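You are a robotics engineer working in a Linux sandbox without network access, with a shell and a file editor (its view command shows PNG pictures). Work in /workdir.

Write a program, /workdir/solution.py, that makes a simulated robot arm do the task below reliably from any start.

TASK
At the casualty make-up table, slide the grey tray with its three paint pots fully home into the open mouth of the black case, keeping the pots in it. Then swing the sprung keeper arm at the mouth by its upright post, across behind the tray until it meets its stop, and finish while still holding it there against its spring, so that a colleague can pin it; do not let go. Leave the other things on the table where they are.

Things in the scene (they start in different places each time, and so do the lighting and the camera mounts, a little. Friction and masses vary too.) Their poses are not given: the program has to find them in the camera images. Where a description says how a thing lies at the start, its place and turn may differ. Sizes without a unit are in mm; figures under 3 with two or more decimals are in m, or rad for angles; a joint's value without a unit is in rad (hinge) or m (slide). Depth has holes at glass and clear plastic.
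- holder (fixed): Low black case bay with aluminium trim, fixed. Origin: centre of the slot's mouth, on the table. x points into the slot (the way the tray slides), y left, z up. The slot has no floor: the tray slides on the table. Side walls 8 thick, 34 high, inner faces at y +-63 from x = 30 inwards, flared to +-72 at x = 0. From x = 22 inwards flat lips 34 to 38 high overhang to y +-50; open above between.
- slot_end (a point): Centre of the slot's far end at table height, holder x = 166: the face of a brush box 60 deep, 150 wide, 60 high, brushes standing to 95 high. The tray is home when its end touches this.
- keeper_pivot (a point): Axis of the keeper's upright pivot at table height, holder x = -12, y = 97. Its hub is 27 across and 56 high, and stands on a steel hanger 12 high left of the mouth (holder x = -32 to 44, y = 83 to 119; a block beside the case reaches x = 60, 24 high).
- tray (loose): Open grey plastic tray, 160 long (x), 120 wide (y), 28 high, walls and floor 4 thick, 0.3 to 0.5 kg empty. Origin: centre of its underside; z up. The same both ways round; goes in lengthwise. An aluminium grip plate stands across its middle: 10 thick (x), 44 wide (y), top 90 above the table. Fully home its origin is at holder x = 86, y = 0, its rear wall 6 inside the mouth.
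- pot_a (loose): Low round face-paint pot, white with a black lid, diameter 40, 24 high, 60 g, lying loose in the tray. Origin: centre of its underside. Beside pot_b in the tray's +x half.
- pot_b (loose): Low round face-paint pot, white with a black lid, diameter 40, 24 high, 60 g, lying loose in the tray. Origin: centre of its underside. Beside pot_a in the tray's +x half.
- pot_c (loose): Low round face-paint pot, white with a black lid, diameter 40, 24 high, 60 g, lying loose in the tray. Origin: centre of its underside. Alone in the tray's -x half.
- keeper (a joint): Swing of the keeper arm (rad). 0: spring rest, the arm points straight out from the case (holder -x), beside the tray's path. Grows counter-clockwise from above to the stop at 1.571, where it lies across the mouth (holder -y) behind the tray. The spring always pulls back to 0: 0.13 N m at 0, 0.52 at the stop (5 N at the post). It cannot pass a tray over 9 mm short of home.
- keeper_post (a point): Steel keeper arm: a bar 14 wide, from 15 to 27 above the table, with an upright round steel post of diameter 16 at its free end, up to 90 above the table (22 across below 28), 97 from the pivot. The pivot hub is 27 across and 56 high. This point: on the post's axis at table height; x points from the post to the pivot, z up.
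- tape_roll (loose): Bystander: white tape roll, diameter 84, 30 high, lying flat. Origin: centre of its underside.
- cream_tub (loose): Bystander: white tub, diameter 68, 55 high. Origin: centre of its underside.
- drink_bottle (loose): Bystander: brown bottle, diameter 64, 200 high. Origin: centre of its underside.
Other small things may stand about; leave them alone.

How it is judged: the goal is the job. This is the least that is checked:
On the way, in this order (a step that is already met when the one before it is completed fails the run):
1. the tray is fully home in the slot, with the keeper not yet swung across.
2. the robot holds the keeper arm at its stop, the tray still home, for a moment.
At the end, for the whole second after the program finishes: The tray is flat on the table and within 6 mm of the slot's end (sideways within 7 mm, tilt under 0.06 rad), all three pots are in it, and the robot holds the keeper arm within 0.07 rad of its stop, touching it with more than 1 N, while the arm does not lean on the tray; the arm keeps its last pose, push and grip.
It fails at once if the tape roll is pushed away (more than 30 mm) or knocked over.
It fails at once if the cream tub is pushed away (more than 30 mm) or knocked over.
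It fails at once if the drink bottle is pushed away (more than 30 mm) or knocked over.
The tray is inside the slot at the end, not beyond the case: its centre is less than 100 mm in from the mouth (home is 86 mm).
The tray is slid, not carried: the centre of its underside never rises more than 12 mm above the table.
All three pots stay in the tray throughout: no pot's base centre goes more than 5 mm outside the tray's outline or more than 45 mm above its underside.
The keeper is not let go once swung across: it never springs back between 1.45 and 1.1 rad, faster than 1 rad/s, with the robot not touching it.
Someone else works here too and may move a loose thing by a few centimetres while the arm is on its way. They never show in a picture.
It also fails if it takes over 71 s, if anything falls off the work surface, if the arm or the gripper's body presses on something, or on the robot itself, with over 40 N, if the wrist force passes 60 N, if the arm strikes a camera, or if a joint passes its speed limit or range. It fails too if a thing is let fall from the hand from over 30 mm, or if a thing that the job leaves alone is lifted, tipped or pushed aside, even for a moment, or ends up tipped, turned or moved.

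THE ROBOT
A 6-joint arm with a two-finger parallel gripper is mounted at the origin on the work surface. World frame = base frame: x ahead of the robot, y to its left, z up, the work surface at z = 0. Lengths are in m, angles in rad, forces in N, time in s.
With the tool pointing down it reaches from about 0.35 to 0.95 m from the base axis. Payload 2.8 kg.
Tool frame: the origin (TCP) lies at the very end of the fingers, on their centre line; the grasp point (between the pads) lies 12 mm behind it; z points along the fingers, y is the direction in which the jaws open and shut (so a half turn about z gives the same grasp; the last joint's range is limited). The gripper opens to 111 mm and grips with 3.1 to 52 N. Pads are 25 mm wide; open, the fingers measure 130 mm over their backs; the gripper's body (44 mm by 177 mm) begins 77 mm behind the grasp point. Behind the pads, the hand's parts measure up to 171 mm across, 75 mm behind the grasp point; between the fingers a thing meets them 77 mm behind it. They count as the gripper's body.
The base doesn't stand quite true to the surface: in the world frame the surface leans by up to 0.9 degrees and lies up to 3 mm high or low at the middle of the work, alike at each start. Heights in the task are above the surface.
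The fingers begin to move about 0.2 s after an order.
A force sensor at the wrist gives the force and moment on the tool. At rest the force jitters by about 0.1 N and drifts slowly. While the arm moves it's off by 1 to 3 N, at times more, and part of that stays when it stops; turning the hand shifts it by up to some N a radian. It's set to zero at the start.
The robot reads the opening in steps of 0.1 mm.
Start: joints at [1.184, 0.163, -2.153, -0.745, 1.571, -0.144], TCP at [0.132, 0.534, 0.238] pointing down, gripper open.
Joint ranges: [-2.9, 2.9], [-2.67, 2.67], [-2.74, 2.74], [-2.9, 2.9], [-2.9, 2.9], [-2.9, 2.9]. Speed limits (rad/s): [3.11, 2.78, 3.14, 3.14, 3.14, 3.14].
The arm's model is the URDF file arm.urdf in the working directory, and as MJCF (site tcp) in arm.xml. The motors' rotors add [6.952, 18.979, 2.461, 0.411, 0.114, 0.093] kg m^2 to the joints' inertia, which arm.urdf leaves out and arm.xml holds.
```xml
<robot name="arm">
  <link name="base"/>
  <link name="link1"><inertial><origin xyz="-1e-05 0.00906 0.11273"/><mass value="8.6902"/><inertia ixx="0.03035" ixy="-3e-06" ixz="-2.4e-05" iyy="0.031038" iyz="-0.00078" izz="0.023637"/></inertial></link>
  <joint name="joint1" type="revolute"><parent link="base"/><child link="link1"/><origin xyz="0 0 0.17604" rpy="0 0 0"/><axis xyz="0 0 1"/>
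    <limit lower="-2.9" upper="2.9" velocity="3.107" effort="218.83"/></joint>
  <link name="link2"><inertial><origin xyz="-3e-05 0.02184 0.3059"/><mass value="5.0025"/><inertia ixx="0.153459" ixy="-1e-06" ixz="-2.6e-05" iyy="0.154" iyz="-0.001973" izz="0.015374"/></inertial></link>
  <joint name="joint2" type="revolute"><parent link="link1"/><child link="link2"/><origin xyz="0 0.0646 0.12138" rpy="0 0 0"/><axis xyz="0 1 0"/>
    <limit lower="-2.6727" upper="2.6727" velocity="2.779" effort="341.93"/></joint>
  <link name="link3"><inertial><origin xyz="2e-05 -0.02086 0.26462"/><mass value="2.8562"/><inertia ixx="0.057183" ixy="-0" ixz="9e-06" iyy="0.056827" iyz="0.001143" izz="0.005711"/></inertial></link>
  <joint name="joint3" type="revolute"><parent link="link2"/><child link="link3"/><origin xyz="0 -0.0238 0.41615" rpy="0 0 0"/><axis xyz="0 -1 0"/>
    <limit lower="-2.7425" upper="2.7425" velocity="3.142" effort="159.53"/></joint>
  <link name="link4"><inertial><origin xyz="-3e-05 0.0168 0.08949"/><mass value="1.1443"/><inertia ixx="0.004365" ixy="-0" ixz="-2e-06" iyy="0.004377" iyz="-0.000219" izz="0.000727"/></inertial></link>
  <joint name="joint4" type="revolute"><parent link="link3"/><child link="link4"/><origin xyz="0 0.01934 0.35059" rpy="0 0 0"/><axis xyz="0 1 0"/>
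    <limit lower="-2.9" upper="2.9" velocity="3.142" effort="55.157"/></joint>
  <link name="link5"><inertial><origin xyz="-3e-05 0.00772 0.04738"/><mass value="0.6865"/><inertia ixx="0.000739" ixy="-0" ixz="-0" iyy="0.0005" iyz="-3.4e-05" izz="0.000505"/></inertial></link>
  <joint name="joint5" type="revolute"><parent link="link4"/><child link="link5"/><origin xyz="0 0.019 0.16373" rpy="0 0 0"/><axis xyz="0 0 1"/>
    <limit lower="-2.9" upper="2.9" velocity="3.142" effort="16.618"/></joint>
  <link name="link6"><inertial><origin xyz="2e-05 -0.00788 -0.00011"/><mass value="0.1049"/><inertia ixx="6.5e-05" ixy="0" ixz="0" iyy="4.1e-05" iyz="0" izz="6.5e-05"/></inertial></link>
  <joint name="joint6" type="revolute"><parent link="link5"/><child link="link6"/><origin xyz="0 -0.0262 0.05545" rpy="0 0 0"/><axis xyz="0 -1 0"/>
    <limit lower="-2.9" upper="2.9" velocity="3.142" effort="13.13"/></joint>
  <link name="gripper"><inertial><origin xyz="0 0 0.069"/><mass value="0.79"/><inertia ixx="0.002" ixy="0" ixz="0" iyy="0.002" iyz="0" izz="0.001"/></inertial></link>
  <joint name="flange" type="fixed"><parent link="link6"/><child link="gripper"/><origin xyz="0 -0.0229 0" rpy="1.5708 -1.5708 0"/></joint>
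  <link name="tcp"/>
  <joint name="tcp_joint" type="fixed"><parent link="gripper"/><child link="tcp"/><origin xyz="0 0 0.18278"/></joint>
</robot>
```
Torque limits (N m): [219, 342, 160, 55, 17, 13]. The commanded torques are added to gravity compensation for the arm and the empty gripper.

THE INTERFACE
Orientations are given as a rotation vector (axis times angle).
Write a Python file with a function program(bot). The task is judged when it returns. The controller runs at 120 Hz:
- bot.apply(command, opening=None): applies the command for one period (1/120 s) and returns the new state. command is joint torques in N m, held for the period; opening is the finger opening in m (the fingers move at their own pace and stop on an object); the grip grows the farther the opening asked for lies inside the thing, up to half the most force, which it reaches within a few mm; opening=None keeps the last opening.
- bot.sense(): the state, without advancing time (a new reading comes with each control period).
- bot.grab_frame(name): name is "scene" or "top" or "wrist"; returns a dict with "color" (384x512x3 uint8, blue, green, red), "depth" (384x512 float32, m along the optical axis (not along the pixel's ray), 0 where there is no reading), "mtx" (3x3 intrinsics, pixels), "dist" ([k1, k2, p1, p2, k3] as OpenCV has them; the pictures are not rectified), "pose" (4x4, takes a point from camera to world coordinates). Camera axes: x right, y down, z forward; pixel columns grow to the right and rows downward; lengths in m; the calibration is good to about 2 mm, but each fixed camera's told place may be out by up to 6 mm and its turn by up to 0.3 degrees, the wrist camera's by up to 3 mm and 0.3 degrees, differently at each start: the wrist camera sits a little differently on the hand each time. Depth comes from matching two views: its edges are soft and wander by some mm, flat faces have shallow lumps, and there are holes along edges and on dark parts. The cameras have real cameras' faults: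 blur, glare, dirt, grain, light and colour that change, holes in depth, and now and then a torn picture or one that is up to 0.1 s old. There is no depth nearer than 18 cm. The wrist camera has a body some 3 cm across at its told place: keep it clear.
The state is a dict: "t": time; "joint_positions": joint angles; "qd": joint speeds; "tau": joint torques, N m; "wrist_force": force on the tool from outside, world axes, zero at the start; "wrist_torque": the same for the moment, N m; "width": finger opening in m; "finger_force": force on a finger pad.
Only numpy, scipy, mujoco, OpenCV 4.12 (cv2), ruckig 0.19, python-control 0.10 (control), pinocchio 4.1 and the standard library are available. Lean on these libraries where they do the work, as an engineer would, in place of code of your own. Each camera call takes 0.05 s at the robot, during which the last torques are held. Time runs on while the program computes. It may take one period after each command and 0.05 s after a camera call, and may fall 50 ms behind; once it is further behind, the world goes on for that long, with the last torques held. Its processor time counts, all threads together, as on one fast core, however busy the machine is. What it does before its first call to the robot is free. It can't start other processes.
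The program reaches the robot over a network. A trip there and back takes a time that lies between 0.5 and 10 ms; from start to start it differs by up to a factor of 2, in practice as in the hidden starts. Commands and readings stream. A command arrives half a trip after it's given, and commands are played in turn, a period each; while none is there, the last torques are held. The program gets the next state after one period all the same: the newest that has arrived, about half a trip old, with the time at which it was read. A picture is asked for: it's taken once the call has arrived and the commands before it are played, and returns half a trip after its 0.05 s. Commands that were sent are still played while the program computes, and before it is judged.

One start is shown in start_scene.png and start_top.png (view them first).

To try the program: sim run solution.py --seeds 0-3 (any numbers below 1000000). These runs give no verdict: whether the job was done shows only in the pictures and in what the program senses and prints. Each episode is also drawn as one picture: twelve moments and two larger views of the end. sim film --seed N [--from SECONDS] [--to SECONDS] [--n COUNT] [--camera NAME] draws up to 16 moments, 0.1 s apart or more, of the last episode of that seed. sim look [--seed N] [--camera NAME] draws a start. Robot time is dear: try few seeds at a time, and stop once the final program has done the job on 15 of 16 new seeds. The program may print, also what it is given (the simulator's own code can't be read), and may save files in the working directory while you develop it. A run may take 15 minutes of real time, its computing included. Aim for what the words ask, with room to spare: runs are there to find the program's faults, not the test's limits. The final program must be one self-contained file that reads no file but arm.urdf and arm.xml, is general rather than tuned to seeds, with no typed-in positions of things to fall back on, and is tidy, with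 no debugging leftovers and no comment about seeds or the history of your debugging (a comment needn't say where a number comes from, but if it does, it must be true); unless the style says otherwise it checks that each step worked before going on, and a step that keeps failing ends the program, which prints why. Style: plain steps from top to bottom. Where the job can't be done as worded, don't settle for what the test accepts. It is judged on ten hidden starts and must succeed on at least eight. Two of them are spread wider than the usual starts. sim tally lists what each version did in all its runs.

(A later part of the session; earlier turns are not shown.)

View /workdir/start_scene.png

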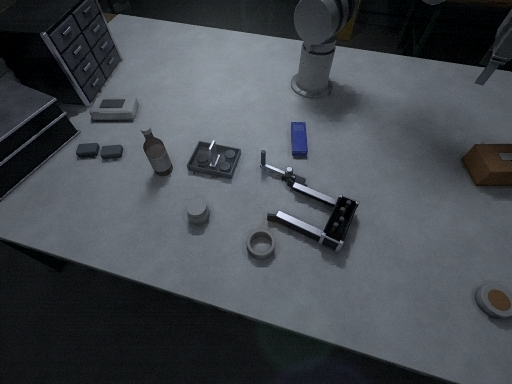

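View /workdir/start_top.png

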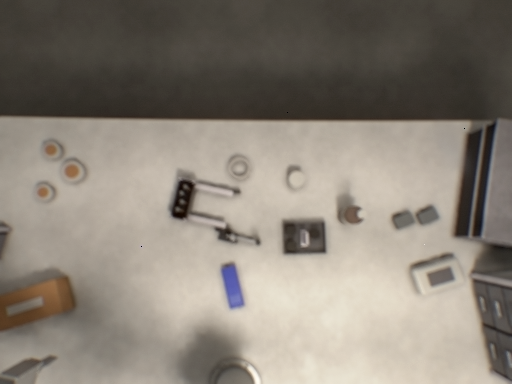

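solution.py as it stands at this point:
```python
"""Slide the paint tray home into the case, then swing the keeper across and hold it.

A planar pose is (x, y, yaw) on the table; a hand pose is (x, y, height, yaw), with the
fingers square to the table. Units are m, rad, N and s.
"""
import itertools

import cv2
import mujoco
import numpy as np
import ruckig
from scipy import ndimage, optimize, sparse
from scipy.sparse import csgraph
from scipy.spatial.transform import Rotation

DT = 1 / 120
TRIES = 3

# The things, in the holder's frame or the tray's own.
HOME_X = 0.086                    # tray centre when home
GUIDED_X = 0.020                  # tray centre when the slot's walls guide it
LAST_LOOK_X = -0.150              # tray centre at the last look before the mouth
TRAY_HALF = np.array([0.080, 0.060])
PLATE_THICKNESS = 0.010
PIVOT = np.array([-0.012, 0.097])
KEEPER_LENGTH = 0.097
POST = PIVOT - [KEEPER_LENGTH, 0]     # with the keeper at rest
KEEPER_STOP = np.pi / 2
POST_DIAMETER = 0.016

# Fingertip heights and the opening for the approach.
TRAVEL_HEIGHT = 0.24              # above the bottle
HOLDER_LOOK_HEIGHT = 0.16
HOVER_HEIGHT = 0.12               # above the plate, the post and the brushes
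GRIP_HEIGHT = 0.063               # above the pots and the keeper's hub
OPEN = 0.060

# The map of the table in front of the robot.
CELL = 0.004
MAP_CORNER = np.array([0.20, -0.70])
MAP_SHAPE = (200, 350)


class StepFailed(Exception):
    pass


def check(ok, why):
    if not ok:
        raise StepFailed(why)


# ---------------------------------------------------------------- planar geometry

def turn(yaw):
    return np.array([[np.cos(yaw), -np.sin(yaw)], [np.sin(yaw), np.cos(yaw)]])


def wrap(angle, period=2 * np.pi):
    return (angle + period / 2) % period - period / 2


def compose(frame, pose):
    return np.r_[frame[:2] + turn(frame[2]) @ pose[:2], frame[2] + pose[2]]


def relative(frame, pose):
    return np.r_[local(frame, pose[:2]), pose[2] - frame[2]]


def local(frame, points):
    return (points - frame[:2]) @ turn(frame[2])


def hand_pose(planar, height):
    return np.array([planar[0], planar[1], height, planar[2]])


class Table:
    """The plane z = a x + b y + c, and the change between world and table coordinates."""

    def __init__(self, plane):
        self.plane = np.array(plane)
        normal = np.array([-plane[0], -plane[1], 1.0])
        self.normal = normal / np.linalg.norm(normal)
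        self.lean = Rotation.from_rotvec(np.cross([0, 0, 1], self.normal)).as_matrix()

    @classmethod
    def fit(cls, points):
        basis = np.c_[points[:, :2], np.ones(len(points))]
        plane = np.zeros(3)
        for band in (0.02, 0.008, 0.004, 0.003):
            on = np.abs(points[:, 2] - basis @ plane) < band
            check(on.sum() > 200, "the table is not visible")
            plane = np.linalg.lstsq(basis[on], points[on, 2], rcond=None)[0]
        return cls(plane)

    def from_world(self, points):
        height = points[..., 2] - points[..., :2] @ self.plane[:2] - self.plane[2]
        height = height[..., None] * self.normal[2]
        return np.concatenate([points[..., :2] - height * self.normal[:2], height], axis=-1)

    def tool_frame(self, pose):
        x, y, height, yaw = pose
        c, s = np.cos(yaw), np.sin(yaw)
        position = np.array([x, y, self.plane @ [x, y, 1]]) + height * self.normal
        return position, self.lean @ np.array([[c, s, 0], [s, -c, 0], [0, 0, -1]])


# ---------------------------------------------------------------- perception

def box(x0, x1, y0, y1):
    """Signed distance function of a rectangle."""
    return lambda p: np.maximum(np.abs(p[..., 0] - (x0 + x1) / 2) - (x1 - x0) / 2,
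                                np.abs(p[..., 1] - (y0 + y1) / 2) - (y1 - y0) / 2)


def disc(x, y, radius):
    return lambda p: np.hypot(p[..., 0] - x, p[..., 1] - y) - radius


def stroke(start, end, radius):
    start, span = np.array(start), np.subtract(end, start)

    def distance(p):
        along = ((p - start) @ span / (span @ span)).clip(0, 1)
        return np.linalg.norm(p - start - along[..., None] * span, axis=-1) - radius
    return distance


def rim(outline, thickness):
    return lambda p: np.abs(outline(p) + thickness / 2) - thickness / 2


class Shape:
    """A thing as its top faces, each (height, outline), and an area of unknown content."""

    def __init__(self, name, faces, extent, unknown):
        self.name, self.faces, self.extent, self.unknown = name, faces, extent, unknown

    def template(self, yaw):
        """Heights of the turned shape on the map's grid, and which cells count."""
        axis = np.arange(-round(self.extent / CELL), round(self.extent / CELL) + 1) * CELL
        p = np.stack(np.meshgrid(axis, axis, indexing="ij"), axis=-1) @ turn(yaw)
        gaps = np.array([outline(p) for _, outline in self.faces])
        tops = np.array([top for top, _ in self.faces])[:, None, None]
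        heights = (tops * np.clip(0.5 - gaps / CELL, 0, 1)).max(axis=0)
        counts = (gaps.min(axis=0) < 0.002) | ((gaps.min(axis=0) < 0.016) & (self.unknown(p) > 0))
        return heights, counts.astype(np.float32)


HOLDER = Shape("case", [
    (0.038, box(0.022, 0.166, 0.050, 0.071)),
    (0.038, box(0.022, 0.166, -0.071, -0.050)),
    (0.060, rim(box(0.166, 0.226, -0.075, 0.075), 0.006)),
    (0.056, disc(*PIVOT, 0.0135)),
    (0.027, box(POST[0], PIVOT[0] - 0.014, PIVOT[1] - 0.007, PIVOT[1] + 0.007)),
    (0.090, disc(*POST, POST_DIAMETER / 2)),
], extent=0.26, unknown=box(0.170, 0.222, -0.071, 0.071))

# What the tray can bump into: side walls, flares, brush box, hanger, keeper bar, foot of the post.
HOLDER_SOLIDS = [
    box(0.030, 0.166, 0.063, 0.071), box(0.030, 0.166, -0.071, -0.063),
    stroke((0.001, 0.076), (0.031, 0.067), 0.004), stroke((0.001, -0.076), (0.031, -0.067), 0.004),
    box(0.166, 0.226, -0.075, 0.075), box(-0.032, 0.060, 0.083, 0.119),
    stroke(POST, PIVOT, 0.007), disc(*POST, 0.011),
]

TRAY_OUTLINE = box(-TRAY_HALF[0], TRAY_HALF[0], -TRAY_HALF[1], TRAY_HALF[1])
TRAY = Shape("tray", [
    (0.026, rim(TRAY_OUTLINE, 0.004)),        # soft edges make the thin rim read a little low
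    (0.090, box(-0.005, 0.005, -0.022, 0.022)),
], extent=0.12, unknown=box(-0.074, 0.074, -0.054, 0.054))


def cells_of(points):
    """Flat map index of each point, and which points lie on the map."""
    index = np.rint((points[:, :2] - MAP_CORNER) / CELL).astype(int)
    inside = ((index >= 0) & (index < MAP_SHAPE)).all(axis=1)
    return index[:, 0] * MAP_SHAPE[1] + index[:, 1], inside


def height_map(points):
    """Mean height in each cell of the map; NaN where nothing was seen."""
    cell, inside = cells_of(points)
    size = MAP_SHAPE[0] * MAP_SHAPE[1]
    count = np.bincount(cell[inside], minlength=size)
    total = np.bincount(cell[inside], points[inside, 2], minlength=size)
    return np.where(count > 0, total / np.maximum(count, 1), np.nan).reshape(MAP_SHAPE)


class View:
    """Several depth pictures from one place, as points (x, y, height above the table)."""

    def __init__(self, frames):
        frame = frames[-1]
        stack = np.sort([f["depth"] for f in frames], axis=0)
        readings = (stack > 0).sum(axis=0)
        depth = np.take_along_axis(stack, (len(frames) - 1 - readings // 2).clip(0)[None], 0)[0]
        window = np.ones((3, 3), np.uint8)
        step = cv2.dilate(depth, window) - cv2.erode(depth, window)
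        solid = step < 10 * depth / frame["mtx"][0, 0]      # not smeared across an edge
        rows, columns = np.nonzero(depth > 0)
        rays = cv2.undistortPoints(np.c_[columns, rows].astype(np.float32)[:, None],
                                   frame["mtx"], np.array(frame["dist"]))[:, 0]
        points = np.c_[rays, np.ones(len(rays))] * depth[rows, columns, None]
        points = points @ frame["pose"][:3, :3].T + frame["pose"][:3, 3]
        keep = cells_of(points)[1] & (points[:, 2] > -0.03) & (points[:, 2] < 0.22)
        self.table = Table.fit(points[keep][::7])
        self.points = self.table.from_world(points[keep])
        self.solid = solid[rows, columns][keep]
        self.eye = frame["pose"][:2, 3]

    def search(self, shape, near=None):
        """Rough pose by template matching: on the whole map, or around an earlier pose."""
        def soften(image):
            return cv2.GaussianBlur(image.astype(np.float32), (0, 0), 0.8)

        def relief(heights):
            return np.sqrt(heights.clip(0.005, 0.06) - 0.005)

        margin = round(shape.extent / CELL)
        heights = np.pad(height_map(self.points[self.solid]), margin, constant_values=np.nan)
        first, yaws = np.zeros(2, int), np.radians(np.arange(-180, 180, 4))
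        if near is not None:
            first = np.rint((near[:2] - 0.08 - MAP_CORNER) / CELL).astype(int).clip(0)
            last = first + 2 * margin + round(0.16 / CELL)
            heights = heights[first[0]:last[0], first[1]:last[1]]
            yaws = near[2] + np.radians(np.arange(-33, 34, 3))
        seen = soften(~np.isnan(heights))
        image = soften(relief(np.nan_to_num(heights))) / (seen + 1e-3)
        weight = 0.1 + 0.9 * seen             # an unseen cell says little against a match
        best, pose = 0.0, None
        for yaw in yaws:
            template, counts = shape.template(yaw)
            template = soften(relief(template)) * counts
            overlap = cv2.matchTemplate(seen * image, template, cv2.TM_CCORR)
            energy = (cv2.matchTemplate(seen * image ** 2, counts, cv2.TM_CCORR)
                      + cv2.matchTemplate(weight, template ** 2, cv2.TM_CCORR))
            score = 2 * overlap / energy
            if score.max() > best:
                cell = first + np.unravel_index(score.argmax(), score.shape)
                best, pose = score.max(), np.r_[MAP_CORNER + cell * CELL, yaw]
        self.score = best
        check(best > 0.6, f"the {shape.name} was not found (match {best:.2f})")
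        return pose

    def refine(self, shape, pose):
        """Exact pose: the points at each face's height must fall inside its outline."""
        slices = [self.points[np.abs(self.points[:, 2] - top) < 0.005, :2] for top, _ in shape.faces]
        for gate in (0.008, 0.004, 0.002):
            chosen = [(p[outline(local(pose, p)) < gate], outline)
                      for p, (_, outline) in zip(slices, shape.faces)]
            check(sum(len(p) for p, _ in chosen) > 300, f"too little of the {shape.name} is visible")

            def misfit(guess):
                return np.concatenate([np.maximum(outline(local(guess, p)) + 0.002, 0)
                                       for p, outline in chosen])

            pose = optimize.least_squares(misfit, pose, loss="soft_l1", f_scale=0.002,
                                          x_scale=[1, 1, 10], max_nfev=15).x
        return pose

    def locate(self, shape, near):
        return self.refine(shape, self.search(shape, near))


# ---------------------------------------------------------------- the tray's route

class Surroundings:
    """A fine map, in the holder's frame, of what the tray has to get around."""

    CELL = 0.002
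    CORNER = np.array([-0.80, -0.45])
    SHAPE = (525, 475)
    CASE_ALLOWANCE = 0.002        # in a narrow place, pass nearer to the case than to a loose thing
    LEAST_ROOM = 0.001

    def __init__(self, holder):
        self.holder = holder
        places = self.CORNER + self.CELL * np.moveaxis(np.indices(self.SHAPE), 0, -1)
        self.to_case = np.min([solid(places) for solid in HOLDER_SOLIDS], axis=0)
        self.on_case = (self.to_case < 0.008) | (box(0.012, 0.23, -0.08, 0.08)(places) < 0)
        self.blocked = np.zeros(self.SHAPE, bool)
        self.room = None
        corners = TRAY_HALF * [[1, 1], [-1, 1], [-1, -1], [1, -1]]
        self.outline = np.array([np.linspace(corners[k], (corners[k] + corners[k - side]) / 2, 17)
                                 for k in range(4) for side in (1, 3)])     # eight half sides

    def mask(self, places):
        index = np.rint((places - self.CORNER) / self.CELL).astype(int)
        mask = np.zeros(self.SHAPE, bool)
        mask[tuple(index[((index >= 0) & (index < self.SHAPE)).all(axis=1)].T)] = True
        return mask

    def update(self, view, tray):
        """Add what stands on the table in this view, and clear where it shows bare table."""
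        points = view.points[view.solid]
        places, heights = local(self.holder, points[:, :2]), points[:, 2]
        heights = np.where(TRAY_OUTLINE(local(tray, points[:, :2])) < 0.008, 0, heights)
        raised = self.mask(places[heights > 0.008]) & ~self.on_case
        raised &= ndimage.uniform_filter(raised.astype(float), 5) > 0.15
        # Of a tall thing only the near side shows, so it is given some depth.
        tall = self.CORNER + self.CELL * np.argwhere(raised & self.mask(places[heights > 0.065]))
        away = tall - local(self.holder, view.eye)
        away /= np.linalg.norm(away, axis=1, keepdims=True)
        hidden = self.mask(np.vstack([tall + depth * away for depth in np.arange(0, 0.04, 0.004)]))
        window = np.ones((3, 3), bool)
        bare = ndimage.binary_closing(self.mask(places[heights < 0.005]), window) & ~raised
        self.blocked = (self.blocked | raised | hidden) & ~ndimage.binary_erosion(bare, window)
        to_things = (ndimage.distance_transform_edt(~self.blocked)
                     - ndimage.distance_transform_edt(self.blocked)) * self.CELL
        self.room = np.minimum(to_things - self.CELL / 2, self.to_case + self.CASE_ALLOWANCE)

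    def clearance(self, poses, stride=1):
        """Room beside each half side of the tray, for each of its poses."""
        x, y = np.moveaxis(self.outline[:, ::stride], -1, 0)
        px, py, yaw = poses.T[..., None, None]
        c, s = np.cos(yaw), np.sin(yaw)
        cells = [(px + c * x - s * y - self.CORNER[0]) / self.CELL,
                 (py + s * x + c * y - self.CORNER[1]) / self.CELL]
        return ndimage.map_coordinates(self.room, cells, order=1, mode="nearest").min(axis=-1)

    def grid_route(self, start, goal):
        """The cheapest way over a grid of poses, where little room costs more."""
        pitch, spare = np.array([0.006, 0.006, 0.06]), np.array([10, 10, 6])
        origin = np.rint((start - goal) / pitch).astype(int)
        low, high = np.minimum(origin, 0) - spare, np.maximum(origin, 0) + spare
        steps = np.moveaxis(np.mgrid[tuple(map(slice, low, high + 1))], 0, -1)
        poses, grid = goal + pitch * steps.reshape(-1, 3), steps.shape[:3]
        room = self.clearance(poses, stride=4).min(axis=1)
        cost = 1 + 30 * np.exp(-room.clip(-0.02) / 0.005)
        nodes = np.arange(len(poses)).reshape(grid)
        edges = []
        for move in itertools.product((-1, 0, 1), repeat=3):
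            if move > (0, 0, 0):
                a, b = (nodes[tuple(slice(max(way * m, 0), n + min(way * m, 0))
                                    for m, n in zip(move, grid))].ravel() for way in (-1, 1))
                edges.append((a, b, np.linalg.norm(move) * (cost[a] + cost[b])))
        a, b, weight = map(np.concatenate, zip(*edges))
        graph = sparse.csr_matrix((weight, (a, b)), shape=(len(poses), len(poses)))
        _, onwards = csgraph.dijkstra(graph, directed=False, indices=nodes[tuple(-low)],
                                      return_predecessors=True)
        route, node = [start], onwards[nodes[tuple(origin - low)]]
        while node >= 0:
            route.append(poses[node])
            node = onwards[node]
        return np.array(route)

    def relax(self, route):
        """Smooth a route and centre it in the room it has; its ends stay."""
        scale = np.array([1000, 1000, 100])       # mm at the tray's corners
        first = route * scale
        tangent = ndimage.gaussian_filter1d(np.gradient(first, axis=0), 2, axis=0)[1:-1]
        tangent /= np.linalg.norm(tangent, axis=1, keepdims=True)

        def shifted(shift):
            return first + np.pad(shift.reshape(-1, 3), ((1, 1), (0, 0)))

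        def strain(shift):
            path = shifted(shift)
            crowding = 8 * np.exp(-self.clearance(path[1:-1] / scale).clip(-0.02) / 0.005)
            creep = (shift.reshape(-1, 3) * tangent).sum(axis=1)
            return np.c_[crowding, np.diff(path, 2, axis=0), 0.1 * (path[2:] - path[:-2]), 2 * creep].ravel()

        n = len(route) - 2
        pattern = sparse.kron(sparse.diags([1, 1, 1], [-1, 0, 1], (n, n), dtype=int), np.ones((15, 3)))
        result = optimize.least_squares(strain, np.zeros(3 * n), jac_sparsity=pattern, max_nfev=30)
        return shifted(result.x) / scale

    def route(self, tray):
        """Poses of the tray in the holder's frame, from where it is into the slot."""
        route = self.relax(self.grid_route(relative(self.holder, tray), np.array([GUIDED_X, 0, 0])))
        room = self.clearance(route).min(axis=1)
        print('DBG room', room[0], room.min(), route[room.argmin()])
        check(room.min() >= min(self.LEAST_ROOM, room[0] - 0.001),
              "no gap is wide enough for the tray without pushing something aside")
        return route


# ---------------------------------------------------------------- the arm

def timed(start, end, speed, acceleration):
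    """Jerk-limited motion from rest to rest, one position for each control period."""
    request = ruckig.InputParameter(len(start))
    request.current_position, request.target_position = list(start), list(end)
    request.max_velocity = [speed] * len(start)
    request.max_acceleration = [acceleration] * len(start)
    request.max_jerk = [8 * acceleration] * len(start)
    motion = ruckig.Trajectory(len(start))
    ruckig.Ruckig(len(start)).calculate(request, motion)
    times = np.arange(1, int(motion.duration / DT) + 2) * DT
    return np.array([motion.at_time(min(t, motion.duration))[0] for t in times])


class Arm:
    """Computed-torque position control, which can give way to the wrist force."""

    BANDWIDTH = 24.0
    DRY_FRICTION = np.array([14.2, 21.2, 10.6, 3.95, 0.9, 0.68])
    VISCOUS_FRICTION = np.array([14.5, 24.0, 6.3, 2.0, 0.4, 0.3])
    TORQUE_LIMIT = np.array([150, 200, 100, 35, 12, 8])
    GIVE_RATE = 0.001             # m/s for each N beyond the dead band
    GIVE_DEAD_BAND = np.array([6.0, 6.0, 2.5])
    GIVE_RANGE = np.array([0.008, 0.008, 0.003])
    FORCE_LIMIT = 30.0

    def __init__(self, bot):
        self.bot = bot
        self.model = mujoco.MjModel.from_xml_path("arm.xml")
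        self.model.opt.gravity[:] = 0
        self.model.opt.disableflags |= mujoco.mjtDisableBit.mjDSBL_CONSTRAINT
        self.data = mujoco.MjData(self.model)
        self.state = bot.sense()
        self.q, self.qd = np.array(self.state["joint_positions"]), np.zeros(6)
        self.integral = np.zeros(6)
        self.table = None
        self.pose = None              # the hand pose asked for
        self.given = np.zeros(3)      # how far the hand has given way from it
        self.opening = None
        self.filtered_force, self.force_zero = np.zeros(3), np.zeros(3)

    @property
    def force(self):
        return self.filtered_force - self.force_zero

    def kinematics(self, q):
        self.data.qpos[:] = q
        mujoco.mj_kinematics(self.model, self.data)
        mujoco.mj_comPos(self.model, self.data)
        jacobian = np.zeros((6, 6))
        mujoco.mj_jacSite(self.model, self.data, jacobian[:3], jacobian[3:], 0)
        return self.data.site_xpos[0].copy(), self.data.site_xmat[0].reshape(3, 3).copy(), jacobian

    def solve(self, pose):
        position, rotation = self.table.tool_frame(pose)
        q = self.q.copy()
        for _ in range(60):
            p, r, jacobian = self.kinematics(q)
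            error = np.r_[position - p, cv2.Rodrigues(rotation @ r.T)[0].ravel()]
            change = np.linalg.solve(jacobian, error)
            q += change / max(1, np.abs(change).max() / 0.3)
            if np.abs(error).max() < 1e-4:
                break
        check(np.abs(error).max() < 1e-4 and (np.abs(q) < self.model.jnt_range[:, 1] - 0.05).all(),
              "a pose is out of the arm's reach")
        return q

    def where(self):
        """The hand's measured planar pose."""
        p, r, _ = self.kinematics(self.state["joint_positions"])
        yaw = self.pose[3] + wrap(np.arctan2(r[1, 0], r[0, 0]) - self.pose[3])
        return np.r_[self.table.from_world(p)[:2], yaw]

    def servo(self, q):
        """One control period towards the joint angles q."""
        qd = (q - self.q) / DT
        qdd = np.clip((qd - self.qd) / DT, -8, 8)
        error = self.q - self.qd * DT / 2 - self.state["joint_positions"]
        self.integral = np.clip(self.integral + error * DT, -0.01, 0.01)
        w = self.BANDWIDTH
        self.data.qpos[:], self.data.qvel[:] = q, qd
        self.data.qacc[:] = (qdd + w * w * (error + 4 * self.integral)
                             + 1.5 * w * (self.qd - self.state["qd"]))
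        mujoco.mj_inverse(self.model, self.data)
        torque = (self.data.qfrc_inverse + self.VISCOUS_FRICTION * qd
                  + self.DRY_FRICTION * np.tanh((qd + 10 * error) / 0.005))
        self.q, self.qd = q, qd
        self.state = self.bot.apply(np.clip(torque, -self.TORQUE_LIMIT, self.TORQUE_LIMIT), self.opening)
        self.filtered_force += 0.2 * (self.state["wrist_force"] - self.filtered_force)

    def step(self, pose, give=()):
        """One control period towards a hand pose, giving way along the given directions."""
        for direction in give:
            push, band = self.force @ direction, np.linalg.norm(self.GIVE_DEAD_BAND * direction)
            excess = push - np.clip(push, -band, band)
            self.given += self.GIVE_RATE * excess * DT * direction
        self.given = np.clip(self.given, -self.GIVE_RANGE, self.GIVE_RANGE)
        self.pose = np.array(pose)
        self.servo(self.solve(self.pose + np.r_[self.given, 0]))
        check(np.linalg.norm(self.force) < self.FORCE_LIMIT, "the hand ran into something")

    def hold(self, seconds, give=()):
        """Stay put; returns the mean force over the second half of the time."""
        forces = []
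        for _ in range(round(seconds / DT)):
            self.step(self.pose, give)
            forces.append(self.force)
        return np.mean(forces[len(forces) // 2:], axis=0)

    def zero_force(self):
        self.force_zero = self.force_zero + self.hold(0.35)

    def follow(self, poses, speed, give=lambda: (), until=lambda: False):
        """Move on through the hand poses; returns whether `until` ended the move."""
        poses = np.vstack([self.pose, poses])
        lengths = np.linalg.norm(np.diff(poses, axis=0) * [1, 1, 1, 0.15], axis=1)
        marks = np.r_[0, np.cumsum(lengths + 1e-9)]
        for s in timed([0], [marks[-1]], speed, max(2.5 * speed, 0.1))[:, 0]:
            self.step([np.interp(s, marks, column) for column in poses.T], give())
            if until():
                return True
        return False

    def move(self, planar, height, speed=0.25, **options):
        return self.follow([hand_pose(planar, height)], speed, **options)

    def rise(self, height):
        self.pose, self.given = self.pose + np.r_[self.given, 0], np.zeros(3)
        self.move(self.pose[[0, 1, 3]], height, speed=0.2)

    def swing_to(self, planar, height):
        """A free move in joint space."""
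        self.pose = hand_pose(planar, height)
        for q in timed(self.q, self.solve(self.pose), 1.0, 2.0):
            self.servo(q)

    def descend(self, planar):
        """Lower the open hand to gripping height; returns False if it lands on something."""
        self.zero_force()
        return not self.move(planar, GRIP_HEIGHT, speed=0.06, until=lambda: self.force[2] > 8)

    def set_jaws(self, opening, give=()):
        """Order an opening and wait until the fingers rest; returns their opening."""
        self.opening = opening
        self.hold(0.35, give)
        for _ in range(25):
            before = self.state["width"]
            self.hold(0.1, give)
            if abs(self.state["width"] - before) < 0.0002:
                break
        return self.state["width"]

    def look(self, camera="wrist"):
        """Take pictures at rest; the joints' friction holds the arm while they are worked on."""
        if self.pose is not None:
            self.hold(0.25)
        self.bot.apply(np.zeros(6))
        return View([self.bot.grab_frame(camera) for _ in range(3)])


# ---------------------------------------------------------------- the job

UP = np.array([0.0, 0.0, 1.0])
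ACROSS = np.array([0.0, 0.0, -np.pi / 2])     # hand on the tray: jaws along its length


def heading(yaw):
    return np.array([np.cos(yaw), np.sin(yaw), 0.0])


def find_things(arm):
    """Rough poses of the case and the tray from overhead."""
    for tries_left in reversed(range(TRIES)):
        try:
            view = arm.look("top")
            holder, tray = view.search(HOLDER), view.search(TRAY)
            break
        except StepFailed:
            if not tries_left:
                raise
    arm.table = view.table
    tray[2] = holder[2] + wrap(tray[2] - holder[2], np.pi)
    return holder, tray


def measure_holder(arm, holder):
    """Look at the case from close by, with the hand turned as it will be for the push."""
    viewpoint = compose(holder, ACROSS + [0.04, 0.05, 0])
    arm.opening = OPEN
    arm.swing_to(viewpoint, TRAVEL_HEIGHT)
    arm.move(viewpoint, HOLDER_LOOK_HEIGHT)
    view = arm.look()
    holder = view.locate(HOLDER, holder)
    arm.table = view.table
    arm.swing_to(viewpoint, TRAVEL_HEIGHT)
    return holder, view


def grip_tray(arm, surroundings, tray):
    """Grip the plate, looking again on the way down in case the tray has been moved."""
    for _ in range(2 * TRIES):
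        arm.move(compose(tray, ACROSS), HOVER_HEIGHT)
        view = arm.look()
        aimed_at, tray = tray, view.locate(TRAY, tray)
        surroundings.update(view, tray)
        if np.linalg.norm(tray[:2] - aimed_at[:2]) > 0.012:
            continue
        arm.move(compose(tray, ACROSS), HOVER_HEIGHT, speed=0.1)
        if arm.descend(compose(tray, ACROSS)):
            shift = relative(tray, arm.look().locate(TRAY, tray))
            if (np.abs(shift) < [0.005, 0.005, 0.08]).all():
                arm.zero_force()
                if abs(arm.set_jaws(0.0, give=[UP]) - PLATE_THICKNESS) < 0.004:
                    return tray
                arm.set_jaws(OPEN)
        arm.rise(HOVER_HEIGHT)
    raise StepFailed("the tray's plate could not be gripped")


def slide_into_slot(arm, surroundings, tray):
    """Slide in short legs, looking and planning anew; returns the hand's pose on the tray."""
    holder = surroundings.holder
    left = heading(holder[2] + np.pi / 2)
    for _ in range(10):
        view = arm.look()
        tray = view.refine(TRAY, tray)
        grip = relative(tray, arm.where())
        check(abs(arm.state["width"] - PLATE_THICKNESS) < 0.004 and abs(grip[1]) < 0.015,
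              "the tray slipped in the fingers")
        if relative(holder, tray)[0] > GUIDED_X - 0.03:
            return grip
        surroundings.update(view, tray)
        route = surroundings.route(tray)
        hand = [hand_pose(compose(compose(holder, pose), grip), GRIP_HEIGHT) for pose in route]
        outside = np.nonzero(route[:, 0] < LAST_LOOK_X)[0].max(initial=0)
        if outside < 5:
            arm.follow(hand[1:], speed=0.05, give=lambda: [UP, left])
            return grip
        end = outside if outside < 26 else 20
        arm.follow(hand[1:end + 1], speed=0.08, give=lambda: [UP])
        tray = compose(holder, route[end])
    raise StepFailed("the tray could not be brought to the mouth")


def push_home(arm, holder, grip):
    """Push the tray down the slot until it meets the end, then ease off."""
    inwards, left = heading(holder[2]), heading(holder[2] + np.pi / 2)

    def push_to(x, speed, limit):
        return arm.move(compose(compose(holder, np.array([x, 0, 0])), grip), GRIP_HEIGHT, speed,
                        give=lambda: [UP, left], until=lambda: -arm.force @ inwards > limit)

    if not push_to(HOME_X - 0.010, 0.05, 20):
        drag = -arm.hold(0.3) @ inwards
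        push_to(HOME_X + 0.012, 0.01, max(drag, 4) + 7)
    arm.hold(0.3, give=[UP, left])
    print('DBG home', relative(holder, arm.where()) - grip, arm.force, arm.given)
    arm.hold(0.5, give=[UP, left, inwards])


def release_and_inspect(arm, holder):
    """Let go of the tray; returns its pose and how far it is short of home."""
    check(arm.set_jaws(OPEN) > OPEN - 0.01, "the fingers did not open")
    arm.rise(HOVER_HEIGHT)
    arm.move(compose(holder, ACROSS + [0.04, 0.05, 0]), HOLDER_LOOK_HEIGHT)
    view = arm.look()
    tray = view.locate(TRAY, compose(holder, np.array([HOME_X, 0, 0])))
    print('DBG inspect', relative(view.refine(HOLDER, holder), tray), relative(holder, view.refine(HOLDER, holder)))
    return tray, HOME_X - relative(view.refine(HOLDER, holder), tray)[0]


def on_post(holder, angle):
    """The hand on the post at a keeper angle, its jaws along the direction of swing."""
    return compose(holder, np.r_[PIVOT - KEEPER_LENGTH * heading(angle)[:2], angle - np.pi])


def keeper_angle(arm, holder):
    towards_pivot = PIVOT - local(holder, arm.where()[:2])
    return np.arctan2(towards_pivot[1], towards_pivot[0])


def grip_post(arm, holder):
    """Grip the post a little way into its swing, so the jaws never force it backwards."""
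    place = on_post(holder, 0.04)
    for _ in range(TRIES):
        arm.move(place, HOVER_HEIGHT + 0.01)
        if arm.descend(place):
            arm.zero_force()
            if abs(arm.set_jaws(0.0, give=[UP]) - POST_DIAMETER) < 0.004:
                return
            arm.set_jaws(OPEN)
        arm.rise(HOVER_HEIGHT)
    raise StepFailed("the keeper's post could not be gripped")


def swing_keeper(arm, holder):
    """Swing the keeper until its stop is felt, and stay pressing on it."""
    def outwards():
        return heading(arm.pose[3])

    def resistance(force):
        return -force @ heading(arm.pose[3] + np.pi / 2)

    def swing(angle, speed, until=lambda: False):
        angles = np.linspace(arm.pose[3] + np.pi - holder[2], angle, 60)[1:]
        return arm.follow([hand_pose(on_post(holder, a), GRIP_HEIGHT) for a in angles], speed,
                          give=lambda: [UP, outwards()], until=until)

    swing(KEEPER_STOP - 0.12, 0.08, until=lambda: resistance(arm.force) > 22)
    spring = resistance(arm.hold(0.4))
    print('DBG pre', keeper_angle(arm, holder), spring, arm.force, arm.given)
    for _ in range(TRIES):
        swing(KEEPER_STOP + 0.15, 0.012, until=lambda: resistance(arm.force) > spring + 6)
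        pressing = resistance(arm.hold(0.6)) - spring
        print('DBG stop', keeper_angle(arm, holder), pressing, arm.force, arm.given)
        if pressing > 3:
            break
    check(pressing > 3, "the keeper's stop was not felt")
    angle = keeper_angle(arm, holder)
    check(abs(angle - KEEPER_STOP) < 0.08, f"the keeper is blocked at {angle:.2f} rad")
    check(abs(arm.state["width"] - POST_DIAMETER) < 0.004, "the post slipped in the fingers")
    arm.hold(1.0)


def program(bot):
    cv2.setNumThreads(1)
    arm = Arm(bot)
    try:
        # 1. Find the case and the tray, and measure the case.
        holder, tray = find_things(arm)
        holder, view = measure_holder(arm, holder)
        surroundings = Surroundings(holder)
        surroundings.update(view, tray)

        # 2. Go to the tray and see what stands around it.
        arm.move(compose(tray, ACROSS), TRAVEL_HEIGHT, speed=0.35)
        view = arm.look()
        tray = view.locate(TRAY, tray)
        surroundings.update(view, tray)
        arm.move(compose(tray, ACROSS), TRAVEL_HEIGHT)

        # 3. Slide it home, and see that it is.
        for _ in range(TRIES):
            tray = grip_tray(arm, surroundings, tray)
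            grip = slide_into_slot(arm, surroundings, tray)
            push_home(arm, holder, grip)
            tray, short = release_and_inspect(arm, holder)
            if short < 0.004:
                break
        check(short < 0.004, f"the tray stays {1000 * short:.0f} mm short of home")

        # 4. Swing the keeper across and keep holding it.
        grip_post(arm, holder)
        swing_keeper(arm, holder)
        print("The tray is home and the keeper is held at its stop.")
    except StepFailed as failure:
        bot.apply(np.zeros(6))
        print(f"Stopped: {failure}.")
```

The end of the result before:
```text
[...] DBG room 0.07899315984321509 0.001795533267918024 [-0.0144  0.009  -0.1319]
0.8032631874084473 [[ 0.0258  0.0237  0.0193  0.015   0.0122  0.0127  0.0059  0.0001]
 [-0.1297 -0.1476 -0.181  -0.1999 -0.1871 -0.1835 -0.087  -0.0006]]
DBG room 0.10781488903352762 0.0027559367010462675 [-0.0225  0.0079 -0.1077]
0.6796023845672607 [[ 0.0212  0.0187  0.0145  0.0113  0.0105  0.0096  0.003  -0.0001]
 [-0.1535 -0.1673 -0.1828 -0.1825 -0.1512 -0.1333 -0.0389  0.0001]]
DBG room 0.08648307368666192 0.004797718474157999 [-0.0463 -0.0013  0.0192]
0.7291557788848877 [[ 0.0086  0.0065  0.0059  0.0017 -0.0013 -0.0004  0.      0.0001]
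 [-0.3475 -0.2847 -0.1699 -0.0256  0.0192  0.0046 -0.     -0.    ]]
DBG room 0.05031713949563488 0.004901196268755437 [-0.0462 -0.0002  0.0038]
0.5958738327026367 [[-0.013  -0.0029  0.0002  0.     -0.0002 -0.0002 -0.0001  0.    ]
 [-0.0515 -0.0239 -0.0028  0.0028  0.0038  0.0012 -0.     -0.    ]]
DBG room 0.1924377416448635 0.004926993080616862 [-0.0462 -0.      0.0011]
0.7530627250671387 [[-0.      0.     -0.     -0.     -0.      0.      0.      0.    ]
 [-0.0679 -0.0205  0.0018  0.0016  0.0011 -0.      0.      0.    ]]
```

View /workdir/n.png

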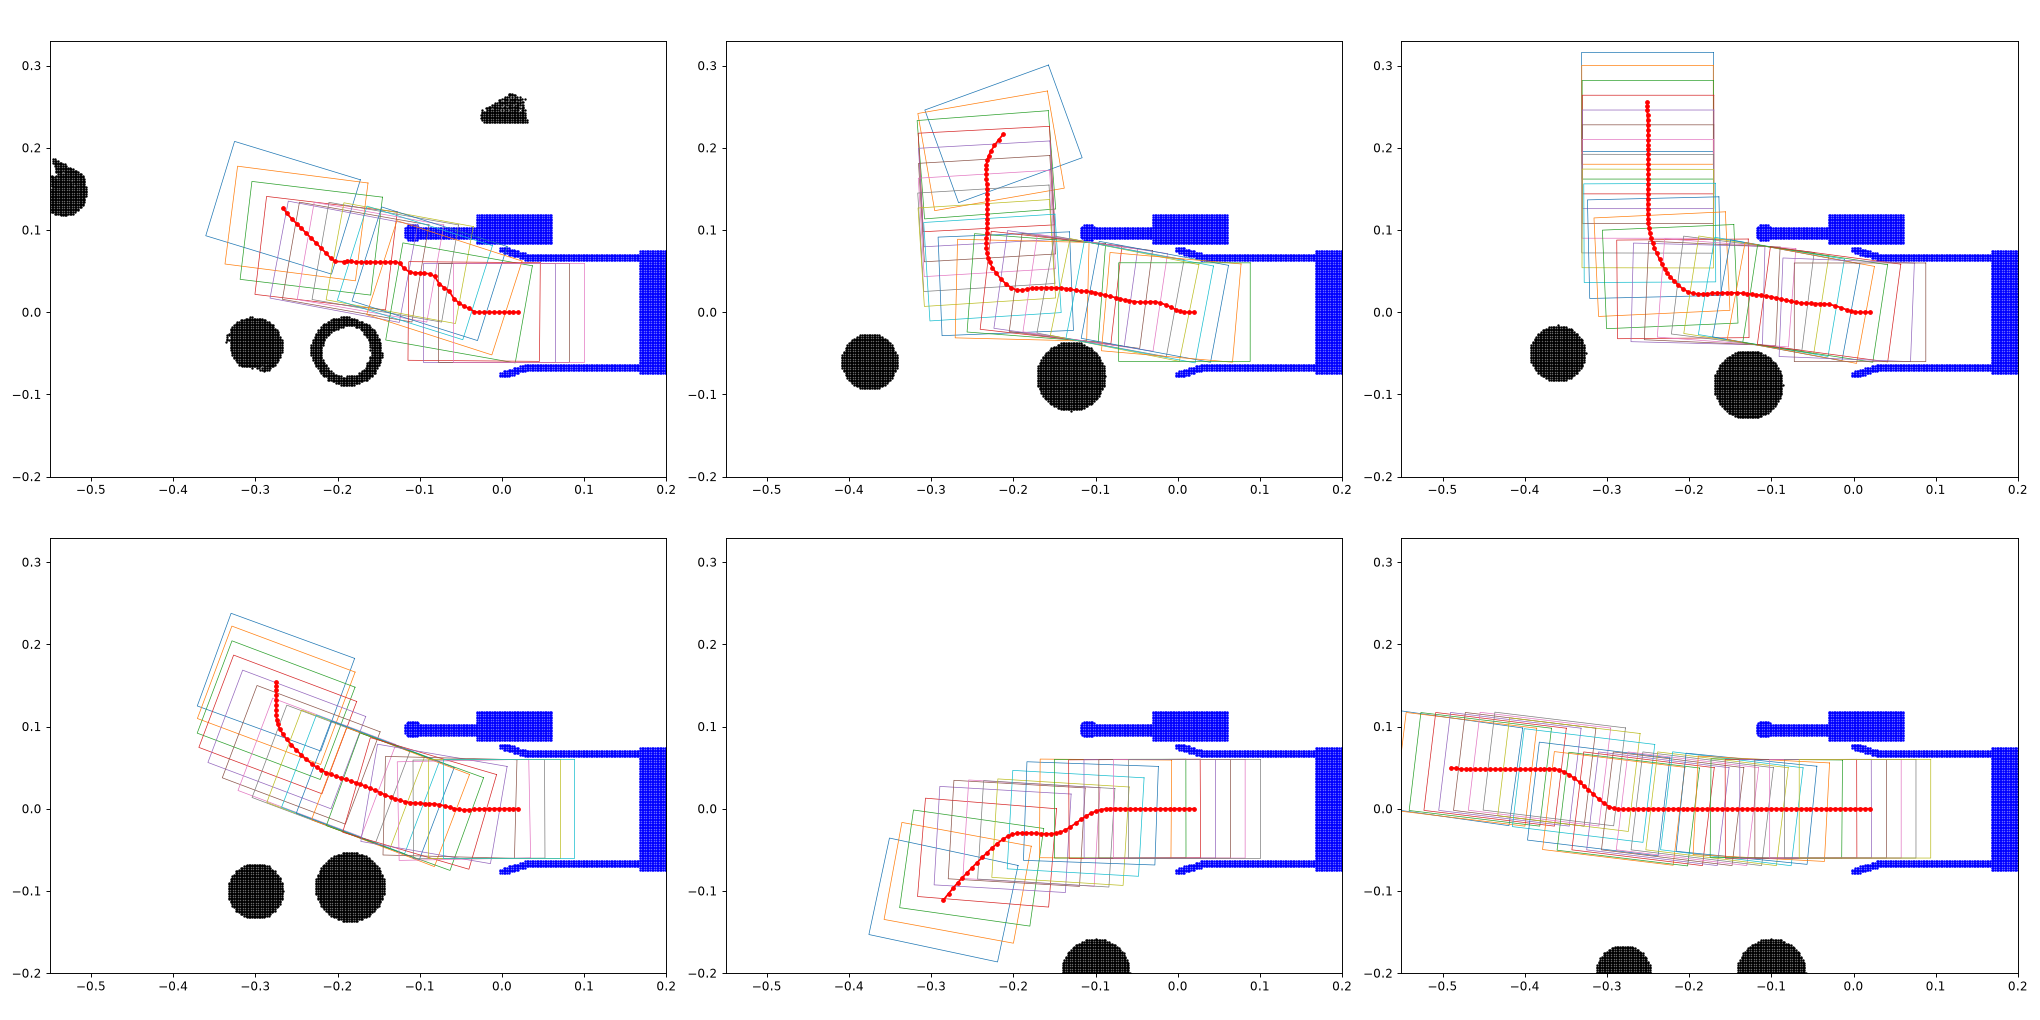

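```bash
cd /workdir; sed -i 's/np.minimum(to_things - self.CELL \/ 2, /np.minimum(to_things, /; s/cost = 1 + 30 \* np.exp(-room.clip(-0.02) \/ 0.005)/cost = 1 + 30 * np.exp(-room.clip(0) \/ 0.005) + 30 * (room.clip(None, 0) \/ 0.001) ** 2/' solution.py
for v in "max_nfev=30" "max_nfev=200" "max_nfev=30, x_scale=10.0" "max_nfev=30, tr_options={'regularize':False}"; do sed "s/max_nfev=30)/$v); print(result.status,result.nfev,result.cost)/" solution.py > sol2.py; echo $v; sed 's/solution as/sol2 as/' t5.py > t5b.py; python t5b.py | grep -v '^ \[' | tail -n +8 | cut -c1-50; done
```

```text
max_nfev=30
((-189.17752075195312, -48.230770111083984), 43.60
0 30 1200.212709946143
DBG room 0.07899315984321509 0.001795533267918024 
0.9123339653015137 [[ 0.0258  0.0237  0.0193  0.01
0 30 460.01698363496683
DBG room 0.10781488903352762 0.0027559367010462675
0.6647243499755859 [[ 0.0212  0.0187  0.0145  0.01
0 30 305.9685054850738
DBG room 0.08648307368666192 0.004797718474157999 
0.7598471641540527 [[ 0.0086  0.0065  0.0059  0.00
0 30 287.7488585431957
DBG room 0.05031713949563488 0.004901196268755437 
0.6292707920074463 [[-0.013  -0.0029  0.0002  0.  
0 30 303.4928558175296
DBG room 0.1924377416448635 0.004926993080616862 [
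0.6694591045379639 [[-0.      0.     -0.     -0.  
max_nfev=200
((-189.17752075195312, -48.230770111083984), 43.60
2 49 1200.2099053692334
DBG room 0.07899315984321509 0.0017953892800486597
1.1317837238311768 [[ 0.0258  0.0237  0.0193  0.01
2 36 460.0169391128624
DBG room 0.10781488903352762 0.0027559422724212244
0.6277501583099365 [[ 0.0212  0.0187  0.0145  0.01
2 42 305.9683084110501
DBG room 0.08648307368666192 0.004797718815196229 
0.6931180953979492 [[ 0.0086  0.0065  0.0059  0.00
2 57 287.7454046233358
DBG room 0.05031713949563488 0.004901196864169672 
0.7570743560791016 [[-0.013  -0.0029  0.0002  0.  
2 55 303.48940485176973
DBG room 0.1924377416448635 0.004927007239878615 [
0.8719103336334229 [[-0.      0.     -0.     -0.  
max_nfev=30, x_scale=10.0
((-189.17752075195312, -48.230770111083984), 43.60
0 30 1202.3822672348385
DBG room 0.07899315984321509 0.0017851545790513296
0.5704097747802734 [[ 0.0259  0.0237  0.0193  0.01
0 30 460.2405097159182
DBG room 0.10781488903352762 0.002817573425830298 
0.5344007015228271 [[ 0.0212  0.0188  0.0145  0.01
0 30 307.22005581796543
DBG room 0.08648307368666192 0.0048079535770230095
0.5453784465789795 [[ 0.0082  0.0061  0.006   0.00
0 30 286.5430530823936
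DBG room 0.05031713949563488 0.004830599847191716 
0.7520809173583984 [[-0.013  -0.0032 -0.0002 -0.00
0 30 302.6500735216071
DBG room 0.1924377416448635 0.004841912983453606 [
0.8964974880218506 [[ 0.     -0.     -0.0001 -0.00
max_nfev=30, tr_options={'regularize':False}
((-189.17752075195312, -48.230770111083984), 43.60
0 30 1199.5013595734615
DBG room 0.07899315984321509 0.0017981484129004526
1.1087431907653809 [[ 0.0258  0.0237  0.0192  0.01
0 30 460.1569588195675
DBG room 0.10781488903352762 0.002820546527335836 
1.3578929901123047 [[ 0.0212  0.0188  0.0146  0.01
0 30 304.64050055274026
DBG room 0.08648307368666192 0.004810859841233205 
0.9170632362365723 [[ 0.0097  0.0075  0.0065  0.00
0 30 285.2023749161246
DBG room 0.05031713949563488 0.004835348673406382 
0.7210860252380371 [[-0.0134 -0.0047 -0.0026 -0.00
0 30 302.91319383734293
DBG room 0.1924377416448635 0.0049097989056831 [-0
0.9133515357971191 [[-0.0002 -0.0002 -0.0002 -0.00
```

```bash
cd /workdir; python - <<'E'
s=open('solution.py').read()
def rep(a,b):
    global s
    assert a in s,a
    s=s.replace(a,b)
rep('order=1, mode="nearest").min(axis=-1)','order=1, mode="nearest")')
rep('"""Room beside each half side of the tray, for each of its poses."""','"""Room at the points of the tray\'s outline, indexed by pose, half side and point."""')
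rep("stride=4).min(axis=1)","stride=4).min(axis=(1, 2))")
rep("self.clearance(route).min(axis=1)","self.clearance(route).min(axis=(1, 2))")
rep("            crowding = 8 * np.exp(-self.clearance(path[1:-1] / scale).clip(-0.02) / 0.005)\n","""            room = self.clearance(path[1:-1] / scale)
            least = (room * special.softmax(-room / 0.0015, axis=-1)).sum(axis=-1)
            crowding = 10 * np.exp(-least / 0.005)
""")
rep("optimize, sparse\n","optimize, sparse, special\n")
rep("max_nfev=30)","max_nfev=20,\n                                        x_scale=5.0)")
open('solution.py','w').write(s)
E
python t5.py | tail -n +5
```

View /workdir/n.png

```text
DBG room 0.0535812681021055 -0.004000000000000025 [-0.0612  0.0278 -0.3457]
no gap is wide enough for the tray without pushing something aside
((-189.17752075195312, -48.230770111083984), 43.60641860961914) ((-301.653076171875, -40.34693908691406), 34.89347457885742)
DBG room 0.07899315984321509 0.0015160759154786696 [-0.0143  0.0093 -0.1342]
0.7612309455871582 [[ 0.0258  0.0237  0.0191  0.0147  0.0123  0.0128  0.0064  0.0006]
 [-0.1219 -0.146  -0.1868 -0.2014 -0.183  -0.1836 -0.0923 -0.0086]]
DBG room 0.10781488903352762 0.002417185192065735 [-0.0219  0.0083 -0.1144]
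0.9052894115447998 [[ 0.0211  0.0187  0.0144  0.0112  0.0105  0.0099  0.0038  0.0003]
 [-0.1402 -0.1562 -0.1796 -0.1823 -0.1498 -0.1342 -0.0535 -0.005 ]]
DBG room 0.08648307368666192 0.0041587997694752825 [-0.028  -0.0035  0.0469]
0.8301632404327393 [[ 0.0116  0.0097  0.0074  0.0008 -0.0046 -0.0035 -0.0009  0.    ]
 [-0.2938 -0.2392 -0.1474 -0.0083  0.0622  0.0469  0.0123 -0.0004]]
DBG room 0.05031713949563488 0.0030135784982457245 [-0.0342 -0.0116  0.1594]
0.7073664665222168 [[-0.0188 -0.0185 -0.0197 -0.0199 -0.0169 -0.0083 -0.0013  0.0002]
 [ 0.2895  0.3324  0.3598  0.3459  0.2581  0.1118  0.018  -0.003 ]]
DBG room 0.1924377416448635 0.0030164442658105507 [-0.0342 -0.0116  0.1592]
1.0610764026641846 [[-0.0199 -0.0204 -0.0203 -0.0184 -0.0116 -0.0029  0.0001  0.    ]
 [ 0.2982  0.3421  0.3537  0.2957  0.1592  0.0398 -0.0014  0.    ]]
```

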